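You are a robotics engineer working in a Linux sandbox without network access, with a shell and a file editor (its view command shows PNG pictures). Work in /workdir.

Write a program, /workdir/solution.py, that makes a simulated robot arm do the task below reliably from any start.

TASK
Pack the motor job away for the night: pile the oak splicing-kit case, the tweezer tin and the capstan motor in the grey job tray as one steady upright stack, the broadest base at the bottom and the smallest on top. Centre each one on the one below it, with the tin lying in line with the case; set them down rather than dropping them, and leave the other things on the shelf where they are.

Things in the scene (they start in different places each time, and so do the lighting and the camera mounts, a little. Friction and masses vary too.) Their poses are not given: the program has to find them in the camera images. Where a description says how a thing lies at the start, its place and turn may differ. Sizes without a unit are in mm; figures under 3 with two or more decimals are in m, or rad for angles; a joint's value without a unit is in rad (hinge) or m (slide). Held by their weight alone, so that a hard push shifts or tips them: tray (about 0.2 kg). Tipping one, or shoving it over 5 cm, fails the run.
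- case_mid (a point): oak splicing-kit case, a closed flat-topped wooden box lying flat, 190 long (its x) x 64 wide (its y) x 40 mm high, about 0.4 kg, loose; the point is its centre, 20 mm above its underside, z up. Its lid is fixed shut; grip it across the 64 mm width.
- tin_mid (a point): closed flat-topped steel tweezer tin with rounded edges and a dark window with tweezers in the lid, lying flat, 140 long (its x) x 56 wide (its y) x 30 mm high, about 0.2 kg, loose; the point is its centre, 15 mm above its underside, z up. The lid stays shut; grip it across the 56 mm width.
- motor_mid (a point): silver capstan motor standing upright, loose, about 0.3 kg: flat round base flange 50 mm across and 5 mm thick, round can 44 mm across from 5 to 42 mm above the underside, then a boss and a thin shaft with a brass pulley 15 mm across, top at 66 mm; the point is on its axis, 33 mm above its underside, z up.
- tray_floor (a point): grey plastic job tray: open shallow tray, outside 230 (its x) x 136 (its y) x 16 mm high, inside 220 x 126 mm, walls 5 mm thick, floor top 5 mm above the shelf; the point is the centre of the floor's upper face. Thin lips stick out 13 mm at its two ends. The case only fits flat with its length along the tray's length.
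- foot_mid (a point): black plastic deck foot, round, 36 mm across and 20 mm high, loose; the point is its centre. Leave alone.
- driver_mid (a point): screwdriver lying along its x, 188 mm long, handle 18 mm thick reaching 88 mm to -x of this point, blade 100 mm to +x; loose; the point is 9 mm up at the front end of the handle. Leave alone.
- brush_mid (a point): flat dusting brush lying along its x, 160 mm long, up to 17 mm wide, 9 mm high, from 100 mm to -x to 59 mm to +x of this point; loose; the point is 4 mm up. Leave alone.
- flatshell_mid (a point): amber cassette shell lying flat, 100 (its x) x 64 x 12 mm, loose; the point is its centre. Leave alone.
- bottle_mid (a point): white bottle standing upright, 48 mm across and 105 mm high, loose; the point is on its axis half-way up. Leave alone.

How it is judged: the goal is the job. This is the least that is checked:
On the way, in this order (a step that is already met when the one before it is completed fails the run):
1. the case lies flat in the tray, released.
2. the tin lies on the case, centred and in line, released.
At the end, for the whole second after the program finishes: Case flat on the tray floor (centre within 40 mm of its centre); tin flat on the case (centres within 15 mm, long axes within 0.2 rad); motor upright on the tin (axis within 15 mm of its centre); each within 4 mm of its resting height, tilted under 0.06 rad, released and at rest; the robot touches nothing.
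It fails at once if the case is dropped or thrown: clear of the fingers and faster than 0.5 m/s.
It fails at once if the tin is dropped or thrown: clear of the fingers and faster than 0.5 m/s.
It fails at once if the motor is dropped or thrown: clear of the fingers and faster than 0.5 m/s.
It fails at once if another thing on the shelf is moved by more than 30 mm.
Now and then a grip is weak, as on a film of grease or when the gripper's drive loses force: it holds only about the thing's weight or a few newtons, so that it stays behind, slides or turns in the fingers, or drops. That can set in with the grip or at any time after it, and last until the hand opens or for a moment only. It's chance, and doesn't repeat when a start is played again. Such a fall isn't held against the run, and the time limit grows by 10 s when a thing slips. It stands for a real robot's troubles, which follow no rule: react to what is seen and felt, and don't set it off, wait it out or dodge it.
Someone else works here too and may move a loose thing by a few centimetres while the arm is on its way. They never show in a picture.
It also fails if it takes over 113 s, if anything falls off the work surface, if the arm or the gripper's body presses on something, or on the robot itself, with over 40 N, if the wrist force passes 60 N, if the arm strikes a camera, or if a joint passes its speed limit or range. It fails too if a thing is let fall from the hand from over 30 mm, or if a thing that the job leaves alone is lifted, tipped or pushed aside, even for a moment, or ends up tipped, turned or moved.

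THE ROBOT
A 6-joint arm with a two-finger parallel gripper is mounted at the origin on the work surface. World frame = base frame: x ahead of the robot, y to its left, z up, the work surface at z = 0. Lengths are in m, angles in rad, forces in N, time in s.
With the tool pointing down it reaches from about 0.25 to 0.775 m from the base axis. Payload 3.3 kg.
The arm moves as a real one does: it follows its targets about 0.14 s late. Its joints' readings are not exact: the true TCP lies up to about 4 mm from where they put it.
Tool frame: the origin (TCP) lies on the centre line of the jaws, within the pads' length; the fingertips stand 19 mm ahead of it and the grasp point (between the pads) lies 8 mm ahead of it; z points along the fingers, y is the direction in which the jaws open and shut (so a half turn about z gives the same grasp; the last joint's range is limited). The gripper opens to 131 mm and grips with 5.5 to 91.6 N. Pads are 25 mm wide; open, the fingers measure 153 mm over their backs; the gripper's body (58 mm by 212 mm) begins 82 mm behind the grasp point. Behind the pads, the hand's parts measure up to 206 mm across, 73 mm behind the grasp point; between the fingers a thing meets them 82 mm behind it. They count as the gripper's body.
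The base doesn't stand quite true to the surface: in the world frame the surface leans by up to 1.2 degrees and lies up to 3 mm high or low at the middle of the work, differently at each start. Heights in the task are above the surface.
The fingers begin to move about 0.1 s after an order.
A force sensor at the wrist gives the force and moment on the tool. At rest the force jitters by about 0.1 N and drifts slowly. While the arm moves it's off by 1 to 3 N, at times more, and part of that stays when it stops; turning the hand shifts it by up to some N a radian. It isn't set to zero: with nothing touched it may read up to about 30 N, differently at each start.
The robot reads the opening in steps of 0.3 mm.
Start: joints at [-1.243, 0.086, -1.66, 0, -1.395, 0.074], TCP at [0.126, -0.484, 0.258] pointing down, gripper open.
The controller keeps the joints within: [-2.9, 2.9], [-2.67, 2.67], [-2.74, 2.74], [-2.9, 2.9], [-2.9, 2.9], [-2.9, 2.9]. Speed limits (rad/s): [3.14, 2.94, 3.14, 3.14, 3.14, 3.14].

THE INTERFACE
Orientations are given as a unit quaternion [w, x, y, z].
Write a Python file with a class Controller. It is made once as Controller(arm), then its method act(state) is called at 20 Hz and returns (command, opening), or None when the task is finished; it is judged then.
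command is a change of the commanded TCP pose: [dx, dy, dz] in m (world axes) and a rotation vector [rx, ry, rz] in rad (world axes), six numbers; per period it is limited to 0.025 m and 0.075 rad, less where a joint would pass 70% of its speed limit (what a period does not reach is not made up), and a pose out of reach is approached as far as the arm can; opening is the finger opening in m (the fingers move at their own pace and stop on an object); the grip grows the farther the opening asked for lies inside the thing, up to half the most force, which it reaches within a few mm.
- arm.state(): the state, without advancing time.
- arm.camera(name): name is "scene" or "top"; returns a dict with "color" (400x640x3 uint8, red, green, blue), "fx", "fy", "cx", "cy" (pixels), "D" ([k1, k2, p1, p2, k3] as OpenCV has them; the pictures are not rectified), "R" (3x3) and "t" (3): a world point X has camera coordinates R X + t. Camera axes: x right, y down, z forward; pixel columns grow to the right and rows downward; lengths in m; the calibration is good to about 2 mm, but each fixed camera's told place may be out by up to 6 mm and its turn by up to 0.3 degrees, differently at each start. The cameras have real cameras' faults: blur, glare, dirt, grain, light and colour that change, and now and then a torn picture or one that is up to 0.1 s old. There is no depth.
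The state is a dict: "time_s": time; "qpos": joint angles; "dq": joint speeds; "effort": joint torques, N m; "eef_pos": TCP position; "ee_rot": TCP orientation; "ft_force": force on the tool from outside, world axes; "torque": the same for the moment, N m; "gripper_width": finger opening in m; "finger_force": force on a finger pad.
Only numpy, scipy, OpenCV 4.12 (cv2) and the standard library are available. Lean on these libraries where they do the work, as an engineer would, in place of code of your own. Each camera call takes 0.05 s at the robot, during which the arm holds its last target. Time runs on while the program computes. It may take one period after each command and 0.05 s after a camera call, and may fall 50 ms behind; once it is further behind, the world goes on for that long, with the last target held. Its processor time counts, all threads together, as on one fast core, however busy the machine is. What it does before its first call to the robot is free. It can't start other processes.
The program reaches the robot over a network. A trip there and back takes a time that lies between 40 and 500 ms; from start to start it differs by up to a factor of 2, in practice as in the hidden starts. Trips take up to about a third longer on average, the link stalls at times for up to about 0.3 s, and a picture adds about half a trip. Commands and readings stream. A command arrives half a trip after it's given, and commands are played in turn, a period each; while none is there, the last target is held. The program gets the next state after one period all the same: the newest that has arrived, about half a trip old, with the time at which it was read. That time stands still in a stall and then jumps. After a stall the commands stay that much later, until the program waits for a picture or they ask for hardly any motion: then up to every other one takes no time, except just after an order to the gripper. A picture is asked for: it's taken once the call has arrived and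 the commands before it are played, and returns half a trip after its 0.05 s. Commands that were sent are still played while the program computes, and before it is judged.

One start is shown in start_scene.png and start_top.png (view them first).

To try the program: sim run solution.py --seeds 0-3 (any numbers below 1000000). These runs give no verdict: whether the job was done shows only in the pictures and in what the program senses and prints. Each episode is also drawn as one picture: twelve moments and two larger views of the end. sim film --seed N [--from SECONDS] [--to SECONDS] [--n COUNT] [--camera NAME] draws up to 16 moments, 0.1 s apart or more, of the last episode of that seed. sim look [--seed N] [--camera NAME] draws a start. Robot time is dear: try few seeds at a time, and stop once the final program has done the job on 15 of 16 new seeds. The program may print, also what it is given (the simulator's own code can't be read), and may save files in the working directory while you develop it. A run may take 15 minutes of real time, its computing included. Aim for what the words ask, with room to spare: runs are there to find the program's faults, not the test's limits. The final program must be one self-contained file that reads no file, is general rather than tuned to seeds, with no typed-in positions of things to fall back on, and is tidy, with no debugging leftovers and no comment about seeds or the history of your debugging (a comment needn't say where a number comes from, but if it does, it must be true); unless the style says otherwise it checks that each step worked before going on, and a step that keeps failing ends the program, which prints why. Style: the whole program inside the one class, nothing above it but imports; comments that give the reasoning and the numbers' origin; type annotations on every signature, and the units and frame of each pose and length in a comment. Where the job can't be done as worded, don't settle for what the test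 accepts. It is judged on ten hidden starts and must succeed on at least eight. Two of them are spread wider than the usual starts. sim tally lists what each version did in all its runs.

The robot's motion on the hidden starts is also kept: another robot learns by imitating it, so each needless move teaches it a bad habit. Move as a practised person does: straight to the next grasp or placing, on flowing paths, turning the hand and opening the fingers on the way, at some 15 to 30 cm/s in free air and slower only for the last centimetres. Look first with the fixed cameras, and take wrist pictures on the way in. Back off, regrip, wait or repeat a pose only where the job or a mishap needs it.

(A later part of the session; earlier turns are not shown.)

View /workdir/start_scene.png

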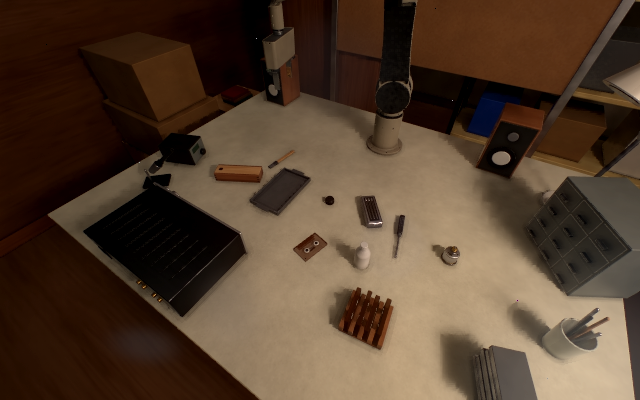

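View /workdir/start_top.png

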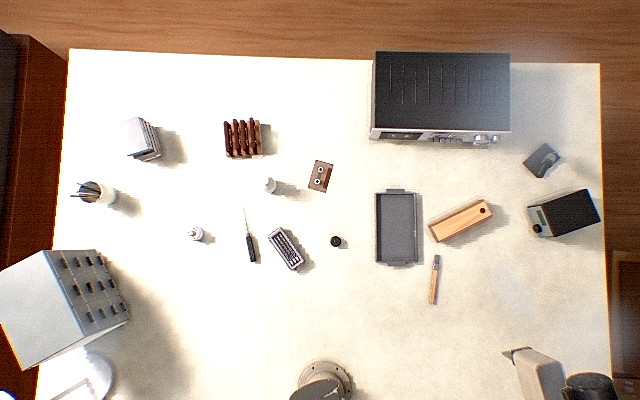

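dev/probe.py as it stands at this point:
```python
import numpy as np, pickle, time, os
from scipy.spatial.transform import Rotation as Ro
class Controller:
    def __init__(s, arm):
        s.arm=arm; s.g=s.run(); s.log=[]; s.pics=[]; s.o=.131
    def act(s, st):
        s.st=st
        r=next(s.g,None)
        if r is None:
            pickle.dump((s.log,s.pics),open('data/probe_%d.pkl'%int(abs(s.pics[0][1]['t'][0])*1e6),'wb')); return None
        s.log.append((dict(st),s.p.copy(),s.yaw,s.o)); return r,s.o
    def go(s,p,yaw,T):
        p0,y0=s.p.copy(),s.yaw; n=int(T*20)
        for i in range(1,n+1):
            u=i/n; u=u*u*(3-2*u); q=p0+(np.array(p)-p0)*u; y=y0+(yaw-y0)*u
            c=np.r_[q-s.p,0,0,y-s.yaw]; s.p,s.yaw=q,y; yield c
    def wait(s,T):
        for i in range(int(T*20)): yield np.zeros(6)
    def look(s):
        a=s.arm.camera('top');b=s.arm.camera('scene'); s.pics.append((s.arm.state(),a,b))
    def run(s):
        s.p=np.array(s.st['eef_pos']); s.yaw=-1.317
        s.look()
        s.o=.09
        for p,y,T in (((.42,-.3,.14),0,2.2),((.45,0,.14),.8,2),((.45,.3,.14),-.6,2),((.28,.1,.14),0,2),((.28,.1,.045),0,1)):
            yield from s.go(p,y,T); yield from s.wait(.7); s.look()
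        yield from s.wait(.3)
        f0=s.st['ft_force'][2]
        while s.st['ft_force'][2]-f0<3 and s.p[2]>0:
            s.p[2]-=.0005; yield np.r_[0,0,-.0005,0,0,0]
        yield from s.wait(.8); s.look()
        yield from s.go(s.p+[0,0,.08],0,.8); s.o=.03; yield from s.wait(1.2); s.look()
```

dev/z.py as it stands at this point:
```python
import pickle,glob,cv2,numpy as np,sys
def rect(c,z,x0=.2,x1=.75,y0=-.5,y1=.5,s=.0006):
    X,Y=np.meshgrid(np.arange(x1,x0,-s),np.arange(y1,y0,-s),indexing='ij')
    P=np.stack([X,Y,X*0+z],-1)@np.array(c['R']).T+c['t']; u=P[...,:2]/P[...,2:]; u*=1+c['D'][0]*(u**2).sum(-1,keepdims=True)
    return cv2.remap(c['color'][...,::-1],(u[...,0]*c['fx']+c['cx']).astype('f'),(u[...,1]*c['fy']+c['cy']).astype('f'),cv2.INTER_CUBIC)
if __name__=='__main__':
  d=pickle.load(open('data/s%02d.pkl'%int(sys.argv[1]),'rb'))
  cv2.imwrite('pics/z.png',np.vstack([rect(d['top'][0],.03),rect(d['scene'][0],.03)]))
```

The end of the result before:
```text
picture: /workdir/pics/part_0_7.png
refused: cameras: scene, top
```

```bash
cd /workdir; cat > dev/t.py <<'E'
import sys; sys.path.insert(0,'dev')
from z import *
d=pickle.load(open('data/s04.pkl','rb'))
im=rect(d['top'][0],.04,s=.001).astype(float)
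m=((im[...,2]-im[...,0])/(im.sum(-1)+1)>.17).astype('u1'); m=cv2.morphologyEx(m,cv2.MORPH_CLOSE,np.ones((5,5)))
for c in cv2.findContours(m,0,1)[0]:
    (u,v),wh,a=cv2.minAreaRect(c)
    if wh[0]*wh[1]>3000: print(.75-v/1000,.5-u/1000,wh,a)
E
python3 dev/t.py
```

```text
0.44986648559570314 -0.14741583251953128 (14.196300506591797, 218.24822998046875) 1.9525090456008911
0.4738138122558594 0.023639678955078125 (70.55587005615234, 200.89602661132812) 42.31622314453125
0.6676829986572266 -0.01723272705078127 (61.81752014160156, 87.2750473022461) 14.420774459838867
0.7305 0.304 (39.0, 144.0) 90.0
```

```bash
cd /workdir; python3 - <<'E'
s=open('dev/probe.py').read()
s=s[:s.index('    def run(s):')]+'''    def save(s): pickle.dump((s.log,s.pics),open('data/probe7.pkl','wb'))
    def run(s):
        s.p=np.array(s.st['eef_pos']); s.yaw=-1.317
        s.look()
        s.o=.09
        for p,y,T in (((.42,-.3,.12),0,2.),((.45,.3,.12),.5,3),((.474,.024,.10),-.738,2)):
            yield from s.go(p,y,T); yield from s.wait(.3); s.look()
        yield from s.go((.474,.024,.037),-.738,.9); yield from s.wait(.2); s.o=.054
        yield from s.wait(1.2)
        yield from s.go((.474,.024,.09),-.738,.7); yield from s.wait(.3); s.look()
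        yield from s.go((.474,.024,.042),-.738,.8)
        f0=s.st['ft_force'][2]
        while s.st['ft_force'][2]-f0<5 and s.p[2]>0.03:
            s.p[2]-=.0002; yield np.r_[0,0,-.0002,0,0,0]
        s.save()
        yield from s.wait(.8); s.o=.09; yield from s.wait(.8)
        yield from s.go(s.p+[0,0,.08],-.738,.8);  s.look(); s.save()
'''
open('dev/probe.py','w').write(s)
E
sim run dev/probe.py --seeds 7; cat > dev/t.py <<'E'
import pickle,numpy as np,cv2
np.set_printoptions(precision=3,suppress=True,linewidth=200)
L,P=pickle.load(open('data/probe7.pkl','rb'))
for i,(st,p,y,o) in enumerate(L):
    if i%4==0 or i>175: print(i,'%.2f'%st['time_s'],np.round(p*1e3,1),np.round(st['eef_pos']*1e3,1),np.round(st['ft_force'],1),st['torque'],'%.1f %.1f %.1f'%(o*1e3,st['gripper_width']*1e3,st['finger_force']))
rows=[]
for k in(1,2):
  r=[]
  for p in P[:5]:
    c=p[k]; X=np.array(c['R'])@(p[0]['eef_pos']+[0,0,.08])+c['t']; u=X[0]/X[2]*c['fx']+c['cx']; v=X[1]/X[2]*c['fy']+c['cy']
    r.append(cv2.resize(cv2.getRectSubPix(c['color'][...,::-1].copy(),(130,130),(u,v)),None,fx=3,fy=3,interpolation=cv2.INTER_CUBIC))
  rows.append(np.hstack(r))
cv2.imwrite('pics/z.png',cv2.convertScaleAbs(np.vstack(rows),alpha=1.3))
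E
python3 dev/t.py
```

View /workdir/pics/z.png

```text
seed 7: ran (21.12 s, 0.07 s of it while the program computed)
  peaks (forces smoothed over 0.04 s; joint_speed as a share of its limit): {'wrist_N': 19.91, 'joint_speed': 0.22}
seed 7 drawn, picture: /workdir/pics/film_22_7.png
1 run
0 0.00 [ 126.1 -483.4  256.8] [ 125.5 -483.8  257.1] [ 1.4 -4.7  0.5] [-0.101 -0.041 -0.05 ] 90.0 131.1 0.0
4 0.72 [ 138.2 -475.9  251.2] [ 125.5 -483.8  257.1] [ 1.4 -4.6  0.5] [-0.107 -0.03  -0.044] 90.0 131.1 0.0
8 0.94 [ 163.5 -460.   239.4] [ 127.4 -482.7  256.3] [ 0.7 -5.1  1.8] [-0.134  0.007 -0.062] 90.0 107.7 0.0
12 1.12 [ 198.6 -438.1  223.1] [ 140.9 -474.3  249.4] [ 1.5 -4.9 -0.5] [-0.131  0.001 -0.039] 90.0 90.5 0.0
16 1.27 [ 239.9 -412.4  203.8] [ 160.3 -462.2  241. ] [ 2.5 -3.9  0.8] [-0.116 -0.04  -0.046] 90.0 90.0 0.0
20 1.53 [ 283.8 -385.   183.4] [ 201.1 -436.3  222.1] [ 3.  -4.9  1.3] [-0.014 -0.206 -0.044] 90.0 90.0 0.0
24 1.74 [ 326.8 -358.1  163.4] [ 230.1 -419.6  210.3] [ 0.  -5.7  3.1] [-0.15   0.001 -0.06 ] 90.0 90.0 0.0
28 1.93 [ 365.4 -334.   145.4] [ 269.4 -395.2  194.1] [ 1.8 -2.7 -1.8] [-0.079 -0.005 -0.052] 90.0 90.0 0.0
32 2.13 [ 396.1 -314.9  131.1] [ 314.8 -366.8  172.9] [ 1.6 -4.3 -0.8] [-0.082 -0.016 -0.064] 90.0 90.0 0.0
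36 2.33 [ 415.3 -302.9  122.2] [ 353.5 -340.4  152.6] [ 0.1 -2.3 -0.4] [-0.069 -0.037 -0.041] 90.0 90.0 0.0
40 2.54 [ 420. -300.  120.] [ 386.7 -318.   135.3] [ 0.6 -3.3  0.5] [-0.07  -0.041 -0.038] 90.0 90.0 0.0
44 2.74 [ 420. -300.  120.] [ 409.8 -304.7  125. ] [ 2.3 -3.7 -0.2] [-0.059 -0.036 -0.024] 90.0 90.0 0.0
48 3.55 [ 420.2 -295.6  120. ] [ 420.  -300.2  120.4] [-0.3 -4.   0.5] [-0.083  0.004 -0.051] 90.0 90.0 0.0
52 3.75 [ 421.1 -277.4  120. ] [ 420.2 -300.   120.4] [-0.8 -4.4  0.4] [-0.112  0.03  -0.035] 90.0 90.0 0.0
56 3.95 [ 422.7 -246.9  120. ] [ 422.2 -294.   119.8] [-0.1 -5.8  0.9] [-0.163 -0.009 -0.051] 90.0 90.0 0.0
60 4.16 [ 424.7 -206.2  120. ] [ 421.7 -272.5  120. ] [-1.6 -6.4  1.1] [-0.115  0.022 -0.05 ] 90.0 90.0 0.0
64 4.35 [ 427.1 -157.6  120. ] [ 423.3 -243.2  120.5] [-0.4 -4.5  0.7] [-0.13   0.018 -0.036] 90.0 90.0 0.0
68 4.55 [ 429.8 -103.1  120. ] [ 425.3 -201.9  120.6] [ 0.  -4.1  0.4] [-0.127  0.007 -0.044] 90.0 90.0 0.0
72 4.75 [432.8 -44.8 120. ] [ 427.7 -152.9  120.7] [-0.5 -3.4 -0.1] [-0.111  0.006 -0.033] 90.0 90.0 0.0
76 4.96 [435.7  15.  120. ] [430.6 -95.8 120.8] [-0.8 -3.7  1.7] [-0.106  0.014 -0.028] 90.0 90.0 0.0
80 5.14 [438.7  74.3 120. ] [433.2 -42.4 120.9] [-0.5 -5.3 -0.5] [-0.089  0.008 -0.024] 90.0 90.0 0.0
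84 5.35 [441.5 131.  120. ] [434.5  19.6 120.8] [-0.3 -6.2 -1.2] [-0.107  0.051 -0.024] 90.0 90.0 0.0
88 5.56 [444.1 182.8 120. ] [437.4  80.8 121.2] [-0.7 -3.7 -0.4] [-0.09   0.015 -0.019] 90.0 90.0 0.0
92 5.75 [446.4 227.7 120. ] [441.  134.8 121.3] [-1.6 -4.   0.7] [-0.082  0.031 -0.03 ] 90.0 90.0 0.0
96 5.95 [448.2 263.5 120. ] [444.  186.4 121.4] [-2.7 -4.7 -0.2] [-0.082  0.038 -0.015] 90.0 90.0 0.0
100 6.15 [449.4 288.2 120. ] [446.  230.7 121.4] [-0.8 -3.5  0.2] [-0.067  0.042 -0.014] 90.0 90.0 0.0
104 6.36 [450.  299.5 120. ] [447.9 266.8 121.4] [-1.5 -3.   1.4] [-0.056  0.049 -0.014] 90.0 90.0 0.0
108 6.56 [450. 300. 120.] [449.5 289.6 120.5] [-1.1 -3.4  0.9] [-0.07   0.011 -0.   ] 90.0 90.0 0.0
112 6.74 [450.  299.5 120. ] [450.  298.7 120.3] [-1.4 -4.5  0.4] [-0.07   0.019 -0.007] 90.0 90.0 0.0
116 7.60 [451.  288.1 119.1] [450.  299.8 120.4] [-0.8 -4.2  0.8] [-0.109  0.02  -0.008] 90.0 90.0 0.0
120 7.80 [453.1 264.4 117.4] [450.1 299.6 120.4] [-0.7 -3.1  1.3] [-0.029  0.021  0.003] 90.0 90.0 0.0
124 7.99 [456.  231.5 115. ] [449.9 285.3 118.1] [-1.4 -4.5  2.2] [-0.078  0.022 -0.005] 90.0 90.0 0.0
128 8.20 [459.3 192.8 112.2] [452.8 257.9 117. ] [-0.5 -3.3 -0.5] [-0.091  0.008 -0.006] 90.0 90.0 0.0
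132 8.40 [462.9 151.7 109.3] [455.8 223.7 114.6] [-1.2 -3.3 -0.4] [-0.072 -0.    -0.039] 90.0 90.0 0.0
136 8.56 [466.4 111.3 106.3] [458.5 192.9 112.4] [ 0.3 -2.2 -0.4] [-0.09  -0.01  -0.039] 90.0 90.0 0.0
140 8.79 [469.6  75.1 103.7] [462.5 146.4 109.1] [-1.2 -5.1  0.8] [-0.089  0.001 -0.029] 90.0 90.0 0.0
144 8.96 [472.1  46.4 101.6] [465.4 115.  106.9] [ 0.9 -3.   0.9] [-0.094 -0.027 -0.041] 90.0 90.0 0.0
148 9.19 [473.6  28.4 100.3] [469.   73.1 103.8] [ 1.8 -3.7 -0.5] [-0.108 -0.022 -0.053] 90.0 90.0 0.0
152 9.40 [474.  24. 100.] [471.6  44.3 102. ] [ 0.3 -4.1  0.3] [-0.13  -0.027 -0.061] 90.0 90.0 0.0
156 9.59 [474.  24. 100.] [473.7  28.2 101.5] [ 0.4 -3.6  0.2] [-0.133 -0.032 -0.055] 90.0 90.0 0.0
160 10.43 [474.   24.   95.3] [474.1  23.8 100.5] [ 0.8 -4.   0.3] [-0.09  -0.025 -0.052] 90.0 90.0 0.0
164 10.62 [474.   24.   78.8] [474.2  23.8 100.4] [ 0.7 -4.1  1. ] [-0.101 -0.022 -0.052] 90.0 90.0 0.0
168 10.82 [474.   24.   58.2] [474.5  23.8  93.9] [ 0.1 -3.4  1.4] [-0.103 -0.017 -0.046] 90.0 90.0 0.0
172 11.02 [474.   24.   41.7] [474.   23.8  76.1] [ 1.8 -2.9  0.5] [-0.09  -0.041 -0.043] 90.0 90.0 0.0
176 11.21 [474.  24.  37.] [473.7  23.7  56.5] [-0.5 -4.2  0.7] [-0.101 -0.017 -0.051] 90.0 90.0 0.0
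177 11.26 [474.  24.  37.] [473.7  23.7  51.9] [ 0.4 -4.6  1.3] [-0.103 -0.016 -0.052] 90.0 90.0 0.0
178 11.32 [474.  24.  37.] [473.6  23.7  47. ] [ 1.1 -4.8  0.4] [-0.102 -0.027 -0.063] 90.0 90.0 0.0
179 11.36 [474.  24.  37.] [473.6  23.7  44.1] [ 0.8 -3.8  0.1] [-0.108 -0.014 -0.063] 90.0 90.0 0.0
180 11.37 [474.  24.  37.] [473.6  23.7  43.5] [ 0.5 -3.5 -0.6] [-0.109 -0.021 -0.062] 54.0 90.0 0.0
181 11.37 [474.  24.  37.] [473.6  23.7  43.5] [ 0.5 -3.5 -0.6] [-0.109 -0.021 -0.062] 54.0 90.0 0.0
182 11.37 [474.  24.  37.] [473.6  23.7  43.5] [ 0.5 -3.5 -0.6] [-0.109 -0.021 -0.062] 54.0 90.0 0.0
183 11.37 [474.  24.  37.] [473.6  23.7  43.5] [ 0.5 -3.5 -0.6] [-0.109 -0.021 -0.062] 54.0 90.0 0.0
184 11.37 [474.  24.  37.] [473.6  23.7  43.5] [ 0.5 -3.5 -0.6] [-0.109 -0.021 -0.062] 54.0 90.0 0.0
185 11.66 [474.  24.  37.] [474.   23.8  37.5] [ 1.1 -4.4  0.7] [-0.11  -0.021 -0.069] 54.0 90.0 0.0
186 11.72 [474.  24.  37.] [474.1  23.8  37.5] [ 1.1 -4.6  0.7] [-0.103 -0.034 -0.067] 54.0 90.0 0.0
187 11.75 [474.  24.  37.] [474.1  23.8  37.5] [ 1.  -4.5  0.6] [-0.104 -0.022 -0.059] 54.0 90.0 0.0
188 11.82 [474.  24.  37.] [474.1  23.8  37.5] [ 1.1 -4.4  0.7] [-0.109 -0.032 -0.059] 54.0 90.0 0.0
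189 11.87 [474.  24.  37.] [474.1  23.8  37.5] [ 1.  -4.3  0.5] [-0.116 -0.036 -0.058] 54.0 89.7 0.0
190 11.92 [474.  24.  37.] [474.1  23.7  37.5] [ 1.2 -4.4  0.6] [-0.112 -0.027 -0.061] 54.0 83.5 0.0
191 11.93 [474.  24.  37.] [474.1  23.7  37.5] [ 1.2 -4.4  0.6] [-0.109 -0.027 -0.051] 54.0 82.1 0.0
192 12.02 [474.  24.  37.] [474.3  23.7  37.5] [-5.3 -8.8  5.4] [-0.611  0.712  0.202] 54.0 64.0 45.9
193 12.03 [474.  24.  37.] [474.4  23.7  37.5] [ 0.8 -4.1  3. ] [-0.015  0.031 -0.018] 54.0 63.7 45.7
194 12.12 [474.  24.  37.] [474.4  23.7  37.5] [ 1.1 -3.8  1.8] [ 0.175 -0.151 -0.021] 54.0 63.7 45.7
195 12.17 [474.  24.  37.] [474.4  23.7  37.5] [ 1.1 -3.8  1.8] [ 0.175 -0.15  -0.022] 54.0 63.7 45.7
196 12.19 [474.  24.  37.] [474.4  23.7  37.5] [ 1.1 -3.8  1.9] [ 0.175 -0.134 -0.023] 54.0 63.7 45.7
197 12.28 [474.  24.  37.] [474.4  23.7  37.5] [ 1.2 -3.9  1.7] [ 0.183 -0.14  -0.027] 54.0 63.7 45.7
198 12.30 [474.  24.  37.] [474.4  23.7  37.5] [ 1.1 -3.8  1.8] [ 0.185 -0.161 -0.026] 54.0 63.7 45.7
199 12.38 [474.  24.  37.] [474.4  23.7  37.5] [ 1.1 -3.7  1.8] [ 0.191 -0.146 -0.011] 54.0 63.7 45.7
200 12.43 [474.  24.  37.] [474.4  23.7  37.5] [ 1.1 -3.8  1.7] [ 0.185 -0.149 -0.017] 54.0 63.7 45.7
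201 12.47 [474.  24.  37.] [474.4  23.7  37.5] [ 1.  -3.8  1.7] [ 0.179 -0.155 -0.02 ] 54.0 63.7 45.7
202 12.51 [474.  24.  37.] [474.4  23.7  37.5] [ 1.  -3.8  1.9] [ 0.181 -0.14  -0.018] 54.0 63.7 45.7
203 12.57 [474.  24.  37.] [474.4  23.7  37.5] [ 1.1 -3.7  1.8] [ 0.181 -0.138 -0.011] 54.0 63.7 45.7
204 12.62 [474.   24.   37.8] [474.4  23.7  37.5] [ 1.1 -3.7  1.8] [ 0.185 -0.151 -0.023] 54.0 63.7 45.7
205 12.68 [474.   24.   39.9] [474.4  23.7  37.5] [ 1.2 -3.7  1.8] [ 0.187 -0.156 -0.023] 54.0 63.7 45.7
206 12.72 [474.   24.   43.3] [474.4  23.7  37.5] [ 1.1 -3.8  1.8] [ 0.174 -0.147 -0.009] 54.0 63.7 45.7
207 12.77 [474.   24.   47.5] [474.4  23.7  37.5] [ 1.1 -3.7  1.6] [ 0.185 -0.149 -0.026] 54.0 63.7 45.7
208 12.81 [474.   24.   52.5] [474.4  23.7  37.5] [ 1.1 -3.8  1.7] [ 0.186 -0.15  -0.01 ] 54.0 63.7 45.7
209 12.88 [474.   24.   57.9] [474.4  23.7  37.5] [ 1.2 -3.7  1.8] [ 0.188 -0.15  -0.013] 54.0 63.7 45.7
210 12.93 [474.   24.   63.5] [474.4  23.7  37.5] [ 1.1 -3.8  1.7] [ 0.181 -0.15  -0.026] 54.0 63.7 45.7
211 12.97 [474.   24.   69.1] [474.4  23.7  37.5] [ 2.2 -3.6  0.8] [ 0.199 -0.356 -0.014] 54.0 63.7 45.7
212 13.02 [474.   24.   74.5] [473.5  23.5  37.7] [ 1.9 -3.8 -5.9] [-0.112 -0.106 -0.059] 54.0 63.7 45.7
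213 13.07 [474.   24.   79.5] [471.6  23.3  39.1] [ 0.6 -4.7 -5.3] [-0.129 -0.051 -0.046] 54.0 63.7 45.7
214 13.12 [474.   24.   83.7] [469.9  23.1  41.8] [-0.1 -4.3 -5. ] [-0.138 -0.03  -0.06 ] 54.0 63.7 45.7
215 13.16 [474.   24.   87.1] [469.2  23.   45.3] [-0.6 -4.  -6.1] [-0.131  0.024 -0.063] 54.0 63.7 45.7
216 13.22 [474.   24.   89.2] [469.9  23.1  53. ] [-0.2 -4.3 -5.8] [-0.122 -0.029 -0.062] 54.0 63.7 45.7
217 13.28 [474.  24.  90.] [471.2  23.2  59.7] [ 1.6 -4.3 -5. ] [-0.12  -0.084 -0.051] 54.0 63.7 45.7
218 13.32 [474.  24.  90.] [472.4  23.4  65.3] [ 2.3 -5.5 -5.8] [-0.118 -0.109 -0.054] 54.0 63.7 45.7
219 13.37 [474.  24.  90.] [473.4  23.5  71.7] [ 1.5 -5.4 -3.8] [-0.117 -0.11  -0.059] 54.0 63.7 45.7
220 13.42 [474.  24.  90.] [474.   23.6  77.3] [ 0.9 -4.5 -4.2] [-0.12  -0.106 -0.043] 54.0 63.7 45.7
221 13.47 [474.  24.  90.] [474.3  23.6  82.8] [ 1.5 -4.2 -4.4] [-0.122 -0.077 -0.061] 54.0 63.7 45.7
222 13.52 [474.  24.  90.] [474.4  23.7  85.8] [ 0.4 -4.5 -4.1] [-0.121 -0.042 -0.046] 54.0 63.7 45.7
223 13.57 [474.  24.  90.] [474.5  23.7  88.7] [ 1.1 -4.3 -4. ] [-0.122 -0.056 -0.059] 54.0 63.7 45.7
224 13.62 [474.   24.   89.5] [474.5  23.7  89.8] [ 0.9 -3.9 -4.3] [-0.109 -0.069 -0.054] 54.0 63.7 45.7
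225 14.31 [474.   24.   87.9] [474.1  23.6  90.5] [ 0.4 -4.3 -4.6] [-0.121 -0.057 -0.063] 54.0 63.7 45.7
226 14.36 [474.   24.   85.6] [474.1  23.6  90.5] [ 0.4 -4.4 -4.6] [-0.133 -0.059 -0.044] 54.0 63.7 45.7
227 14.43 [474.   24.   82.5] [474.1  23.6  90.6] [ 0.5 -4.3 -4.5] [-0.125 -0.05  -0.074] 54.0 63.7 45.7
228 14.47 [474.   24.   78.9] [474.1  23.6  90.6] [ 0.5 -4.4 -4.5] [-0.118 -0.057 -0.051] 54.0 63.7 45.7
229 14.52 [474.   24.   74.8] [474.1  23.6  90.5] [ 0.4 -4.4 -4.6] [-0.135 -0.053 -0.064] 54.0 63.7 45.7
230 14.57 [474.   24.   70.5] [474.1  23.6  90.6] [ 0.5 -4.4 -4.6] [-0.128 -0.048 -0.067] 54.0 63.7 45.7
231 14.61 [474.  24.  66.] [474.1  23.6  90.6] [ 0.5 -4.4 -4.6] [-0.116 -0.043 -0.062] 54.0 63.7 45.7
232 14.68 [474.   24.   61.5] [474.1  23.6  90.5] [ 0.2 -4.3 -3.8] [-0.131 -0.03  -0.064] 54.0 63.7 45.7
233 14.72 [474.   24.   57.2] [474.8  23.7  89.9] [-0.2 -4.4 -3.5] [-0.134  0.051 -0.056] 54.0 63.7 45.7
234 14.75 [474.   24.   53.1] [475.7  23.8  89.2] [ 0.1 -3.9 -3.7] [-0.115 -0.031 -0.062] 54.0 63.7 45.7
235 14.79 [474.   24.   49.5] [476.9  24.   87.2] [ 1.  -3.4 -3. ] [-0.109 -0.143 -0.067] 54.0 63.7 45.7
236 14.87 [474.   24.   46.4] [477.   24.   81.2] [ 1.9 -3.2 -2.3] [-0.117 -0.122 -0.067] 54.0 63.7 45.7
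237 14.92 [474.   24.   44.1] [476.1  23.9  76.1] [ 0.9 -3.3 -2. ] [-0.118 -0.052 -0.052] 54.0 63.7 45.7
238 14.97 [474.   24.   42.5] [475.2  23.8  70.7] [ 0.4 -4.6 -3.5] [-0.145 -0.027 -0.052] 54.0 63.7 45.7
239 15.03 [474.  24.  42.] [474.4  23.7  64.7] [ 0.5 -4.  -5. ] [-0.119 -0.03  -0.061] 54.0 63.7 45.7
240 15.07 [474.   24.   41.8] [474.1  23.6  59.9] [ 1.3 -4.4 -4.4] [-0.115 -0.052 -0.062] 54.0 63.7 45.7
241 15.12 [474.   24.   41.6] [473.9  23.6  55.6] [ 1.3 -4.2 -4.4] [-0.144 -0.069 -0.041] 54.0 63.7 45.7
242 15.15 [474.   24.   41.4] [473.9  23.6  53.6] [ 1.1 -3.5 -4.9] [-0.131 -0.066 -0.045] 54.0 63.7 45.7
243 15.20 [474.   24.   41.2] [473.8  23.7  50. ] [ 1.5 -4.2 -5. ] [-0.122 -0.076 -0.059] 54.0 63.7 45.7
244 15.22 [474.  24.  41.] [473.8  23.7  48.9] [ 1.5 -3.9 -4.9] [-0.127 -0.068 -0.051] 54.0 63.7 45.7
245 15.32 [474.   24.   40.8] [473.7  23.7  44.1] [ 1.5 -4.5 -4.7] [-0.122 -0.075 -0.059] 54.0 63.7 45.7
246 15.37 [474.   24.   40.6] [473.6  23.7  42.9] [ 1.1 -4.5 -4.8] [-0.128 -0.053 -0.053] 54.0 63.7 45.7
247 15.43 [474.   24.   40.4] [473.8  23.7  42.4] [ 0.6 -3.9 -5. ] [-0.116 -0.052 -0.053] 54.0 63.7 45.7
248 15.47 [474.   24.   40.2] [474.   23.8  42.3] [ 0.7 -3.8 -4.8] [-0.132 -0.06  -0.059] 54.0 63.7 45.7
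249 15.53 [474.  24.  40.] [474.3  23.8  42.3] [ 0.5 -4.  -4.6] [-0.128 -0.068 -0.06 ] 54.0 63.7 45.7
250 15.57 [474.   24.   39.8] [474.4  23.8  42.2] [ 0.4 -4.2 -4.3] [-0.121 -0.067 -0.049] 54.0 63.7 45.7
251 15.62 [474.   24.   39.6] [474.4  23.8  42.1] [ 0.4 -4.2 -4.6] [-0.127 -0.061 -0.063] 54.0 63.7 45.7
252 15.66 [474.   24.   39.4] [474.4  23.8  41.9] [ 0.5 -4.5 -4.3] [-0.134 -0.074 -0.061] 54.0 63.7 45.7
253 15.71 [474.   24.   39.2] [474.3  23.8  41.6] [ 1.1 -4.  -4.6] [-0.121 -0.058 -0.064] 54.0 63.7 45.7
254 15.73 [474.  24.  39.] [474.3  23.8  41.4] [ 0.9 -4.5 -4.8] [-0.115 -0.051 -0.064] 54.0 63.7 45.7
255 15.82 [474.   24.   38.8] [474.1  23.8  40.9] [ 0.7 -3.8 -4.7] [-0.127 -0.055 -0.052] 54.0 63.7 45.7
256 15.87 [474.   24.   38.6] [474.1  23.8  40.7] [ 0.5 -3.6 -4.3] [-0.117 -0.058 -0.048] 54.0 63.7 45.7
257 15.91 [474.   24.   38.4] [474.1  23.8  40.5] [ 0.8 -3.7 -4.4] [-0.111 -0.056 -0.056] 54.0 63.7 45.7
258 15.96 [474.   24.   38.2] [474.1  23.8  40.3] [ 0.6 -4.1 -4.3] [-0.139 -0.051 -0.067] 54.0 63.7 45.7
259 16.02 [474.  24.  38.] [474.1  23.8  40. ] [ 0.6 -3.9 -4.3] [-0.132 -0.069 -0.06 ] 54.0 63.7 45.7
260 16.07 [474.   24.   37.8] [474.1  23.8  39.8] [ 0.6 -4.2 -4.3] [-0.131 -0.059 -0.054] 54.0 63.7 45.7
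261 16.11 [474.   24.   37.6] [474.1  23.8  39.6] [ 0.6 -3.8 -4.4] [-0.116 -0.054 -0.064] 54.0 63.7 45.7
262 16.13 [474.   24.   37.4] [474.   23.8  39.5] [ 0.7 -3.9 -4.6] [-0.111 -0.062 -0.062] 54.0 63.7 45.7
263 16.23 [474.   24.   37.2] [474.   23.8  39.2] [ 0.7 -4.  -4.8] [-0.111 -0.056 -0.051] 54.0 63.7 45.7
264 16.27 [474.  24.  37.] [474.   23.8  39. ] [ 0.8 -3.7 -4.9] [-0.116 -0.064 -0.058] 54.0 63.7 45.7
265 16.32 [474.   24.   36.8] [474.   23.8  38.8] [ 0.8 -4.1 -4.7] [-0.12  -0.065 -0.045] 54.0 63.7 45.7
266 16.37 [474.   24.   36.6] [474.   23.8  38.6] [ 0.7 -4.1 -4.7] [-0.128 -0.059 -0.056] 54.0 63.7 45.7
267 16.39 [474.   24.   36.4] [474.   23.8  38.5] [ 0.9 -4.1 -4.4] [-0.124 -0.066 -0.059] 54.0 63.7 45.7
268 16.47 [474.   24.   36.2] [474.   23.8  38.2] [ 1.  -4.2 -4.4] [-0.119 -0.071 -0.066] 54.0 63.7 45.7
269 16.52 [474.  24.  36.] [474.   23.8  38. ] [ 0.9 -4.  -4.4] [-0.098 -0.077 -0.05 ] 54.0 63.7 45.7
270 16.53 [474.   24.   35.8] [474.   23.8  37.9] [ 1.  -3.9 -4.5] [-0.115 -0.064 -0.062] 54.0 63.7 45.7
271 16.62 [474.   24.   35.6] [474.   23.8  37.6] [ 0.8 -4.1 -4.8] [-0.115 -0.049 -0.057] 54.0 63.7 45.7
272 16.67 [474.   24.   35.6] [474.   23.7  37.5] [-0.8 -4.2  3.6] [ 0.02   0.14  -0.032] 54.0 63.7 45.7
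273 16.72 [474.   24.   35.6] [474.   23.7  37.5] [-1.  -4.4  4.1] [ 0.016  0.162 -0.037] 54.0 63.7 45.7
274 16.77 [474.   24.   35.6] [474.1  23.8  37.5] [-1.2 -4.5  4.2] [-0.019  0.282 -0.015] 54.0 63.7 45.7
275 16.82 [474.   24.   35.6] [474.2  23.8  37.4] [-3.  -4.6 12.1] [ 0.1    0.569 -0.005] 54.0 63.7 45.8
276 16.87 [474.   24.   35.6] [474.2  23.8  37.4] [-3.5 -4.7 14.9] [0.138 0.647 0.004] 54.0 63.7 45.8
277 16.91 [474.   24.   35.6] [474.2  23.8  37.4] [-3.7 -4.7 15.7] [0.152 0.653 0.003] 54.0 63.7 45.8
278 16.97 [474.   24.   35.6] [474.2  23.8  37.4] [-4.2 -4.6 18.3] [0.185 0.727 0.004] 54.0 63.7 45.8
279 17.01 [474.   24.   35.6] [474.2  23.8  37.4] [-4.1 -4.6 18.4] [ 0.188  0.741 -0.001] 54.0 63.7 45.8
280 17.07 [474.   24.   35.6] [474.2  23.8  37.4] [-5.3 -4.7 19.1] [ 0.181  0.942 -0.013] 54.0 63.7 45.8
281 17.11 [474.   24.   35.6] [474.2  23.8  37.4] [-5.4 -4.6 19.2] [ 0.173  0.973 -0.002] 54.0 63.7 45.8
282 17.18 [474.   24.   35.6] [474.2  23.8  37.4] [-5.4 -4.7 19.3] [ 0.168  0.966 -0.001] 54.0 63.7 45.8
283 17.23 [474.   24.   35.6] [474.2  23.8  37.4] [-5.5 -4.6 19.4] [0.158 0.982 0.005] 54.0 63.7 45.8
284 17.27 [474.   24.   35.6] [474.2  23.8  37.4] [-5.3 -4.6 19.3] [ 0.168  0.971 -0.013] 54.0 63.7 45.8
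285 17.32 [474.   24.   35.6] [474.2  23.8  37.4] [-5.3 -4.7 19.3] [ 0.168  0.977 -0.002] 54.0 63.7 45.8
286 17.38 [474.   24.   35.6] [474.2  23.8  37.4] [-5.4 -4.7 19.3] [ 0.179  1.003 -0.002] 54.0 63.7 45.8
287 17.43 [474.   24.   35.6] [474.2  23.8  37.4] [-5.4 -4.7 19.3] [0.173 0.982 0.001] 54.0 63.7 45.8
288 17.48 [474.   24.   35.6] [474.2  23.8  37.4] [-5.4 -4.8 19.4] [ 0.178  0.977 -0.007] 90.0 63.7 45.8
289 17.52 [474.   24.   35.6] [474.2  23.8  37.4] [-5.4 -4.7 19.2] [ 0.176  0.979 -0.01 ] 90.0 63.7 45.8
290 17.57 [474.   24.   35.6] [474.2  23.8  37.4] [-5.3 -4.6 19.3] [ 0.173  0.984 -0.002] 90.0 63.7 45.8
291 17.62 [474.   24.   35.6] [474.2  23.8  37.4] [-5.3 -4.7 19.4] [ 0.168  0.978 -0.004] 90.0 63.7 45.8
292 17.68 [474.   24.   35.6] [474.2  23.8  37.4] [-5.4 -4.8 19.3] [ 0.172  0.986 -0.017] 90.0 63.7 45.8
293 17.71 [474.   24.   35.6] [474.2  23.8  37.4] [-5.3 -4.7 19.3] [0.172 0.997 0.008] 90.0 63.7 45.8
294 17.77 [474.   24.   35.6] [474.3  23.8  37.2] [-0.5 -4.2 -1.1] [-0.132  0.123 -0.057] 90.0 65.4 0.0
295 17.82 [474.   24.   35.6] [474.9  23.9  36.9] [ 1.  -4.1 -0.3] [-0.1   -0.028 -0.057] 90.0 73.3 0.0
296 17.88 [474.   24.   35.6] [474.8  23.9  36.5] [ 0.9 -4.   0.2] [-0.094 -0.045 -0.047] 90.0 84.0 0.0
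297 17.93 [474.   24.   35.6] [474.7  23.8  36.3] [ 0.8 -3.7  0.5] [-0.091 -0.031 -0.051] 90.0 88.0 0.0
298 17.98 [474.   24.   35.6] [474.7  23.8  36.2] [ 0.8 -3.9  0.5] [-0.101 -0.011 -0.053] 90.0 89.4 0.0
299 18.02 [474.   24.   35.6] [474.5  23.8  36.1] [ 0.8 -4.1  0.9] [-0.093 -0.011 -0.053] 90.0 89.7 0.0
300 18.07 [474.   24.   35.6] [474.4  23.8  36.1] [ 0.8 -4.   0.8] [-0.086 -0.031 -0.051] 90.0 90.0 0.0
301 18.12 [474.   24.   35.6] [474.3  23.8  36. ] [ 0.5 -4.   0.6] [-0.104 -0.019 -0.049] 90.0 90.0 0.0
302 18.17 [474.   24.   35.6] [474.2  23.8  35.9] [ 0.6 -4.   0.6] [-0.103 -0.014 -0.065] 90.0 90.0 0.0
303 18.23 [474.   24.   35.6] [474.2  23.8  35.9] [ 0.6 -4.   0.7] [-0.101 -0.001 -0.057] 90.0 90.0 0.0
304 18.27 [474.   24.   36.5] [474.2  23.8  35.9] [ 0.5 -4.2  0.6] [-0.097 -0.026 -0.059] 90.0 90.0 0.0
305 18.30 [474.  24.  39.] [474.2  23.8  35.9] [ 0.6 -4.1  0.7] [-0.092 -0.013 -0.06 ] 90.0 90.0 0.0
306 18.37 [474.  24.  43.] [474.2  23.8  35.9] [ 0.6 -4.2  0.7] [-0.09  -0.016 -0.048] 90.0 90.0 0.0
307 18.43 [474.   24.   48.1] [474.2  23.8  35.9] [ 0.6 -4.2  0.6] [-0.102 -0.02  -0.059] 90.0 90.0 0.0
308 18.46 [474.   24.   54.2] [474.2  23.8  35.9] [ 0.6 -4.2  0.5] [-0.104 -0.02  -0.051] 90.0 90.0 0.0
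309 18.52 [474.   24.   60.9] [474.2  23.8  35.9] [ 0.6 -4.1  0.6] [-0.098 -0.016 -0.055] 90.0 90.0 0.0
310 18.55 [474.   24.   68.1] [474.2  23.8  35.9] [ 0.6 -4.1  0.6] [-0.104 -0.014 -0.058] 90.0 90.0 0.0
311 18.62 [474.   24.   75.6] [474.2  23.8  35.9] [ 0.7 -4.1  0.4] [-0.09  -0.026 -0.064] 90.0 90.0 0.0
312 18.68 [474.   24.   83.1] [473.5  23.7  36.5] [ 1.5 -3.7 -0.9] [-0.097 -0.075 -0.066] 90.0 90.0 0.0
313 18.73 [474.   24.   90.3] [471.6  23.4  38.5] [ 0.4 -4.1 -0.5] [-0.114 -0.033 -0.053] 90.0 90.0 0.0
314 18.77 [474.  24.  97.] [470.1  23.2  42.6] [ 0.3 -4.3 -1.2] [-0.108  0.035 -0.056] 90.0 90.0 0.0
315 18.82 [474.   24.  103.1] [470.1  23.2  48.7] [ 1.6 -3.6  1.6] [-0.112 -0.001 -0.057] 90.0 90.0 0.0
316 18.87 [474.   24.  108.2] [470.9  23.4  54.9] [ 1.7 -4.2  1.8] [-0.1   -0.022 -0.053] 90.0 90.0 0.0
317 18.92 [474.   24.  112.2] [472.2  23.5  63.1] [ 0.1 -2.8  2.1] [-0.108 -0.025 -0.059] 90.0 90.0 0.0
318 18.98 [474.   24.  114.7] [473.4  23.7  72.7] [ 0.6 -3.7  0.5] [-0.102 -0.04  -0.061] 90.0 90.0 0.0
319 19.02 [474.   24.  115.6] [473.8  23.7  79.2] [ 2.2 -3.5 -0.5] [-0.11  -0.026 -0.039] 90.0 90.0 0.0
```

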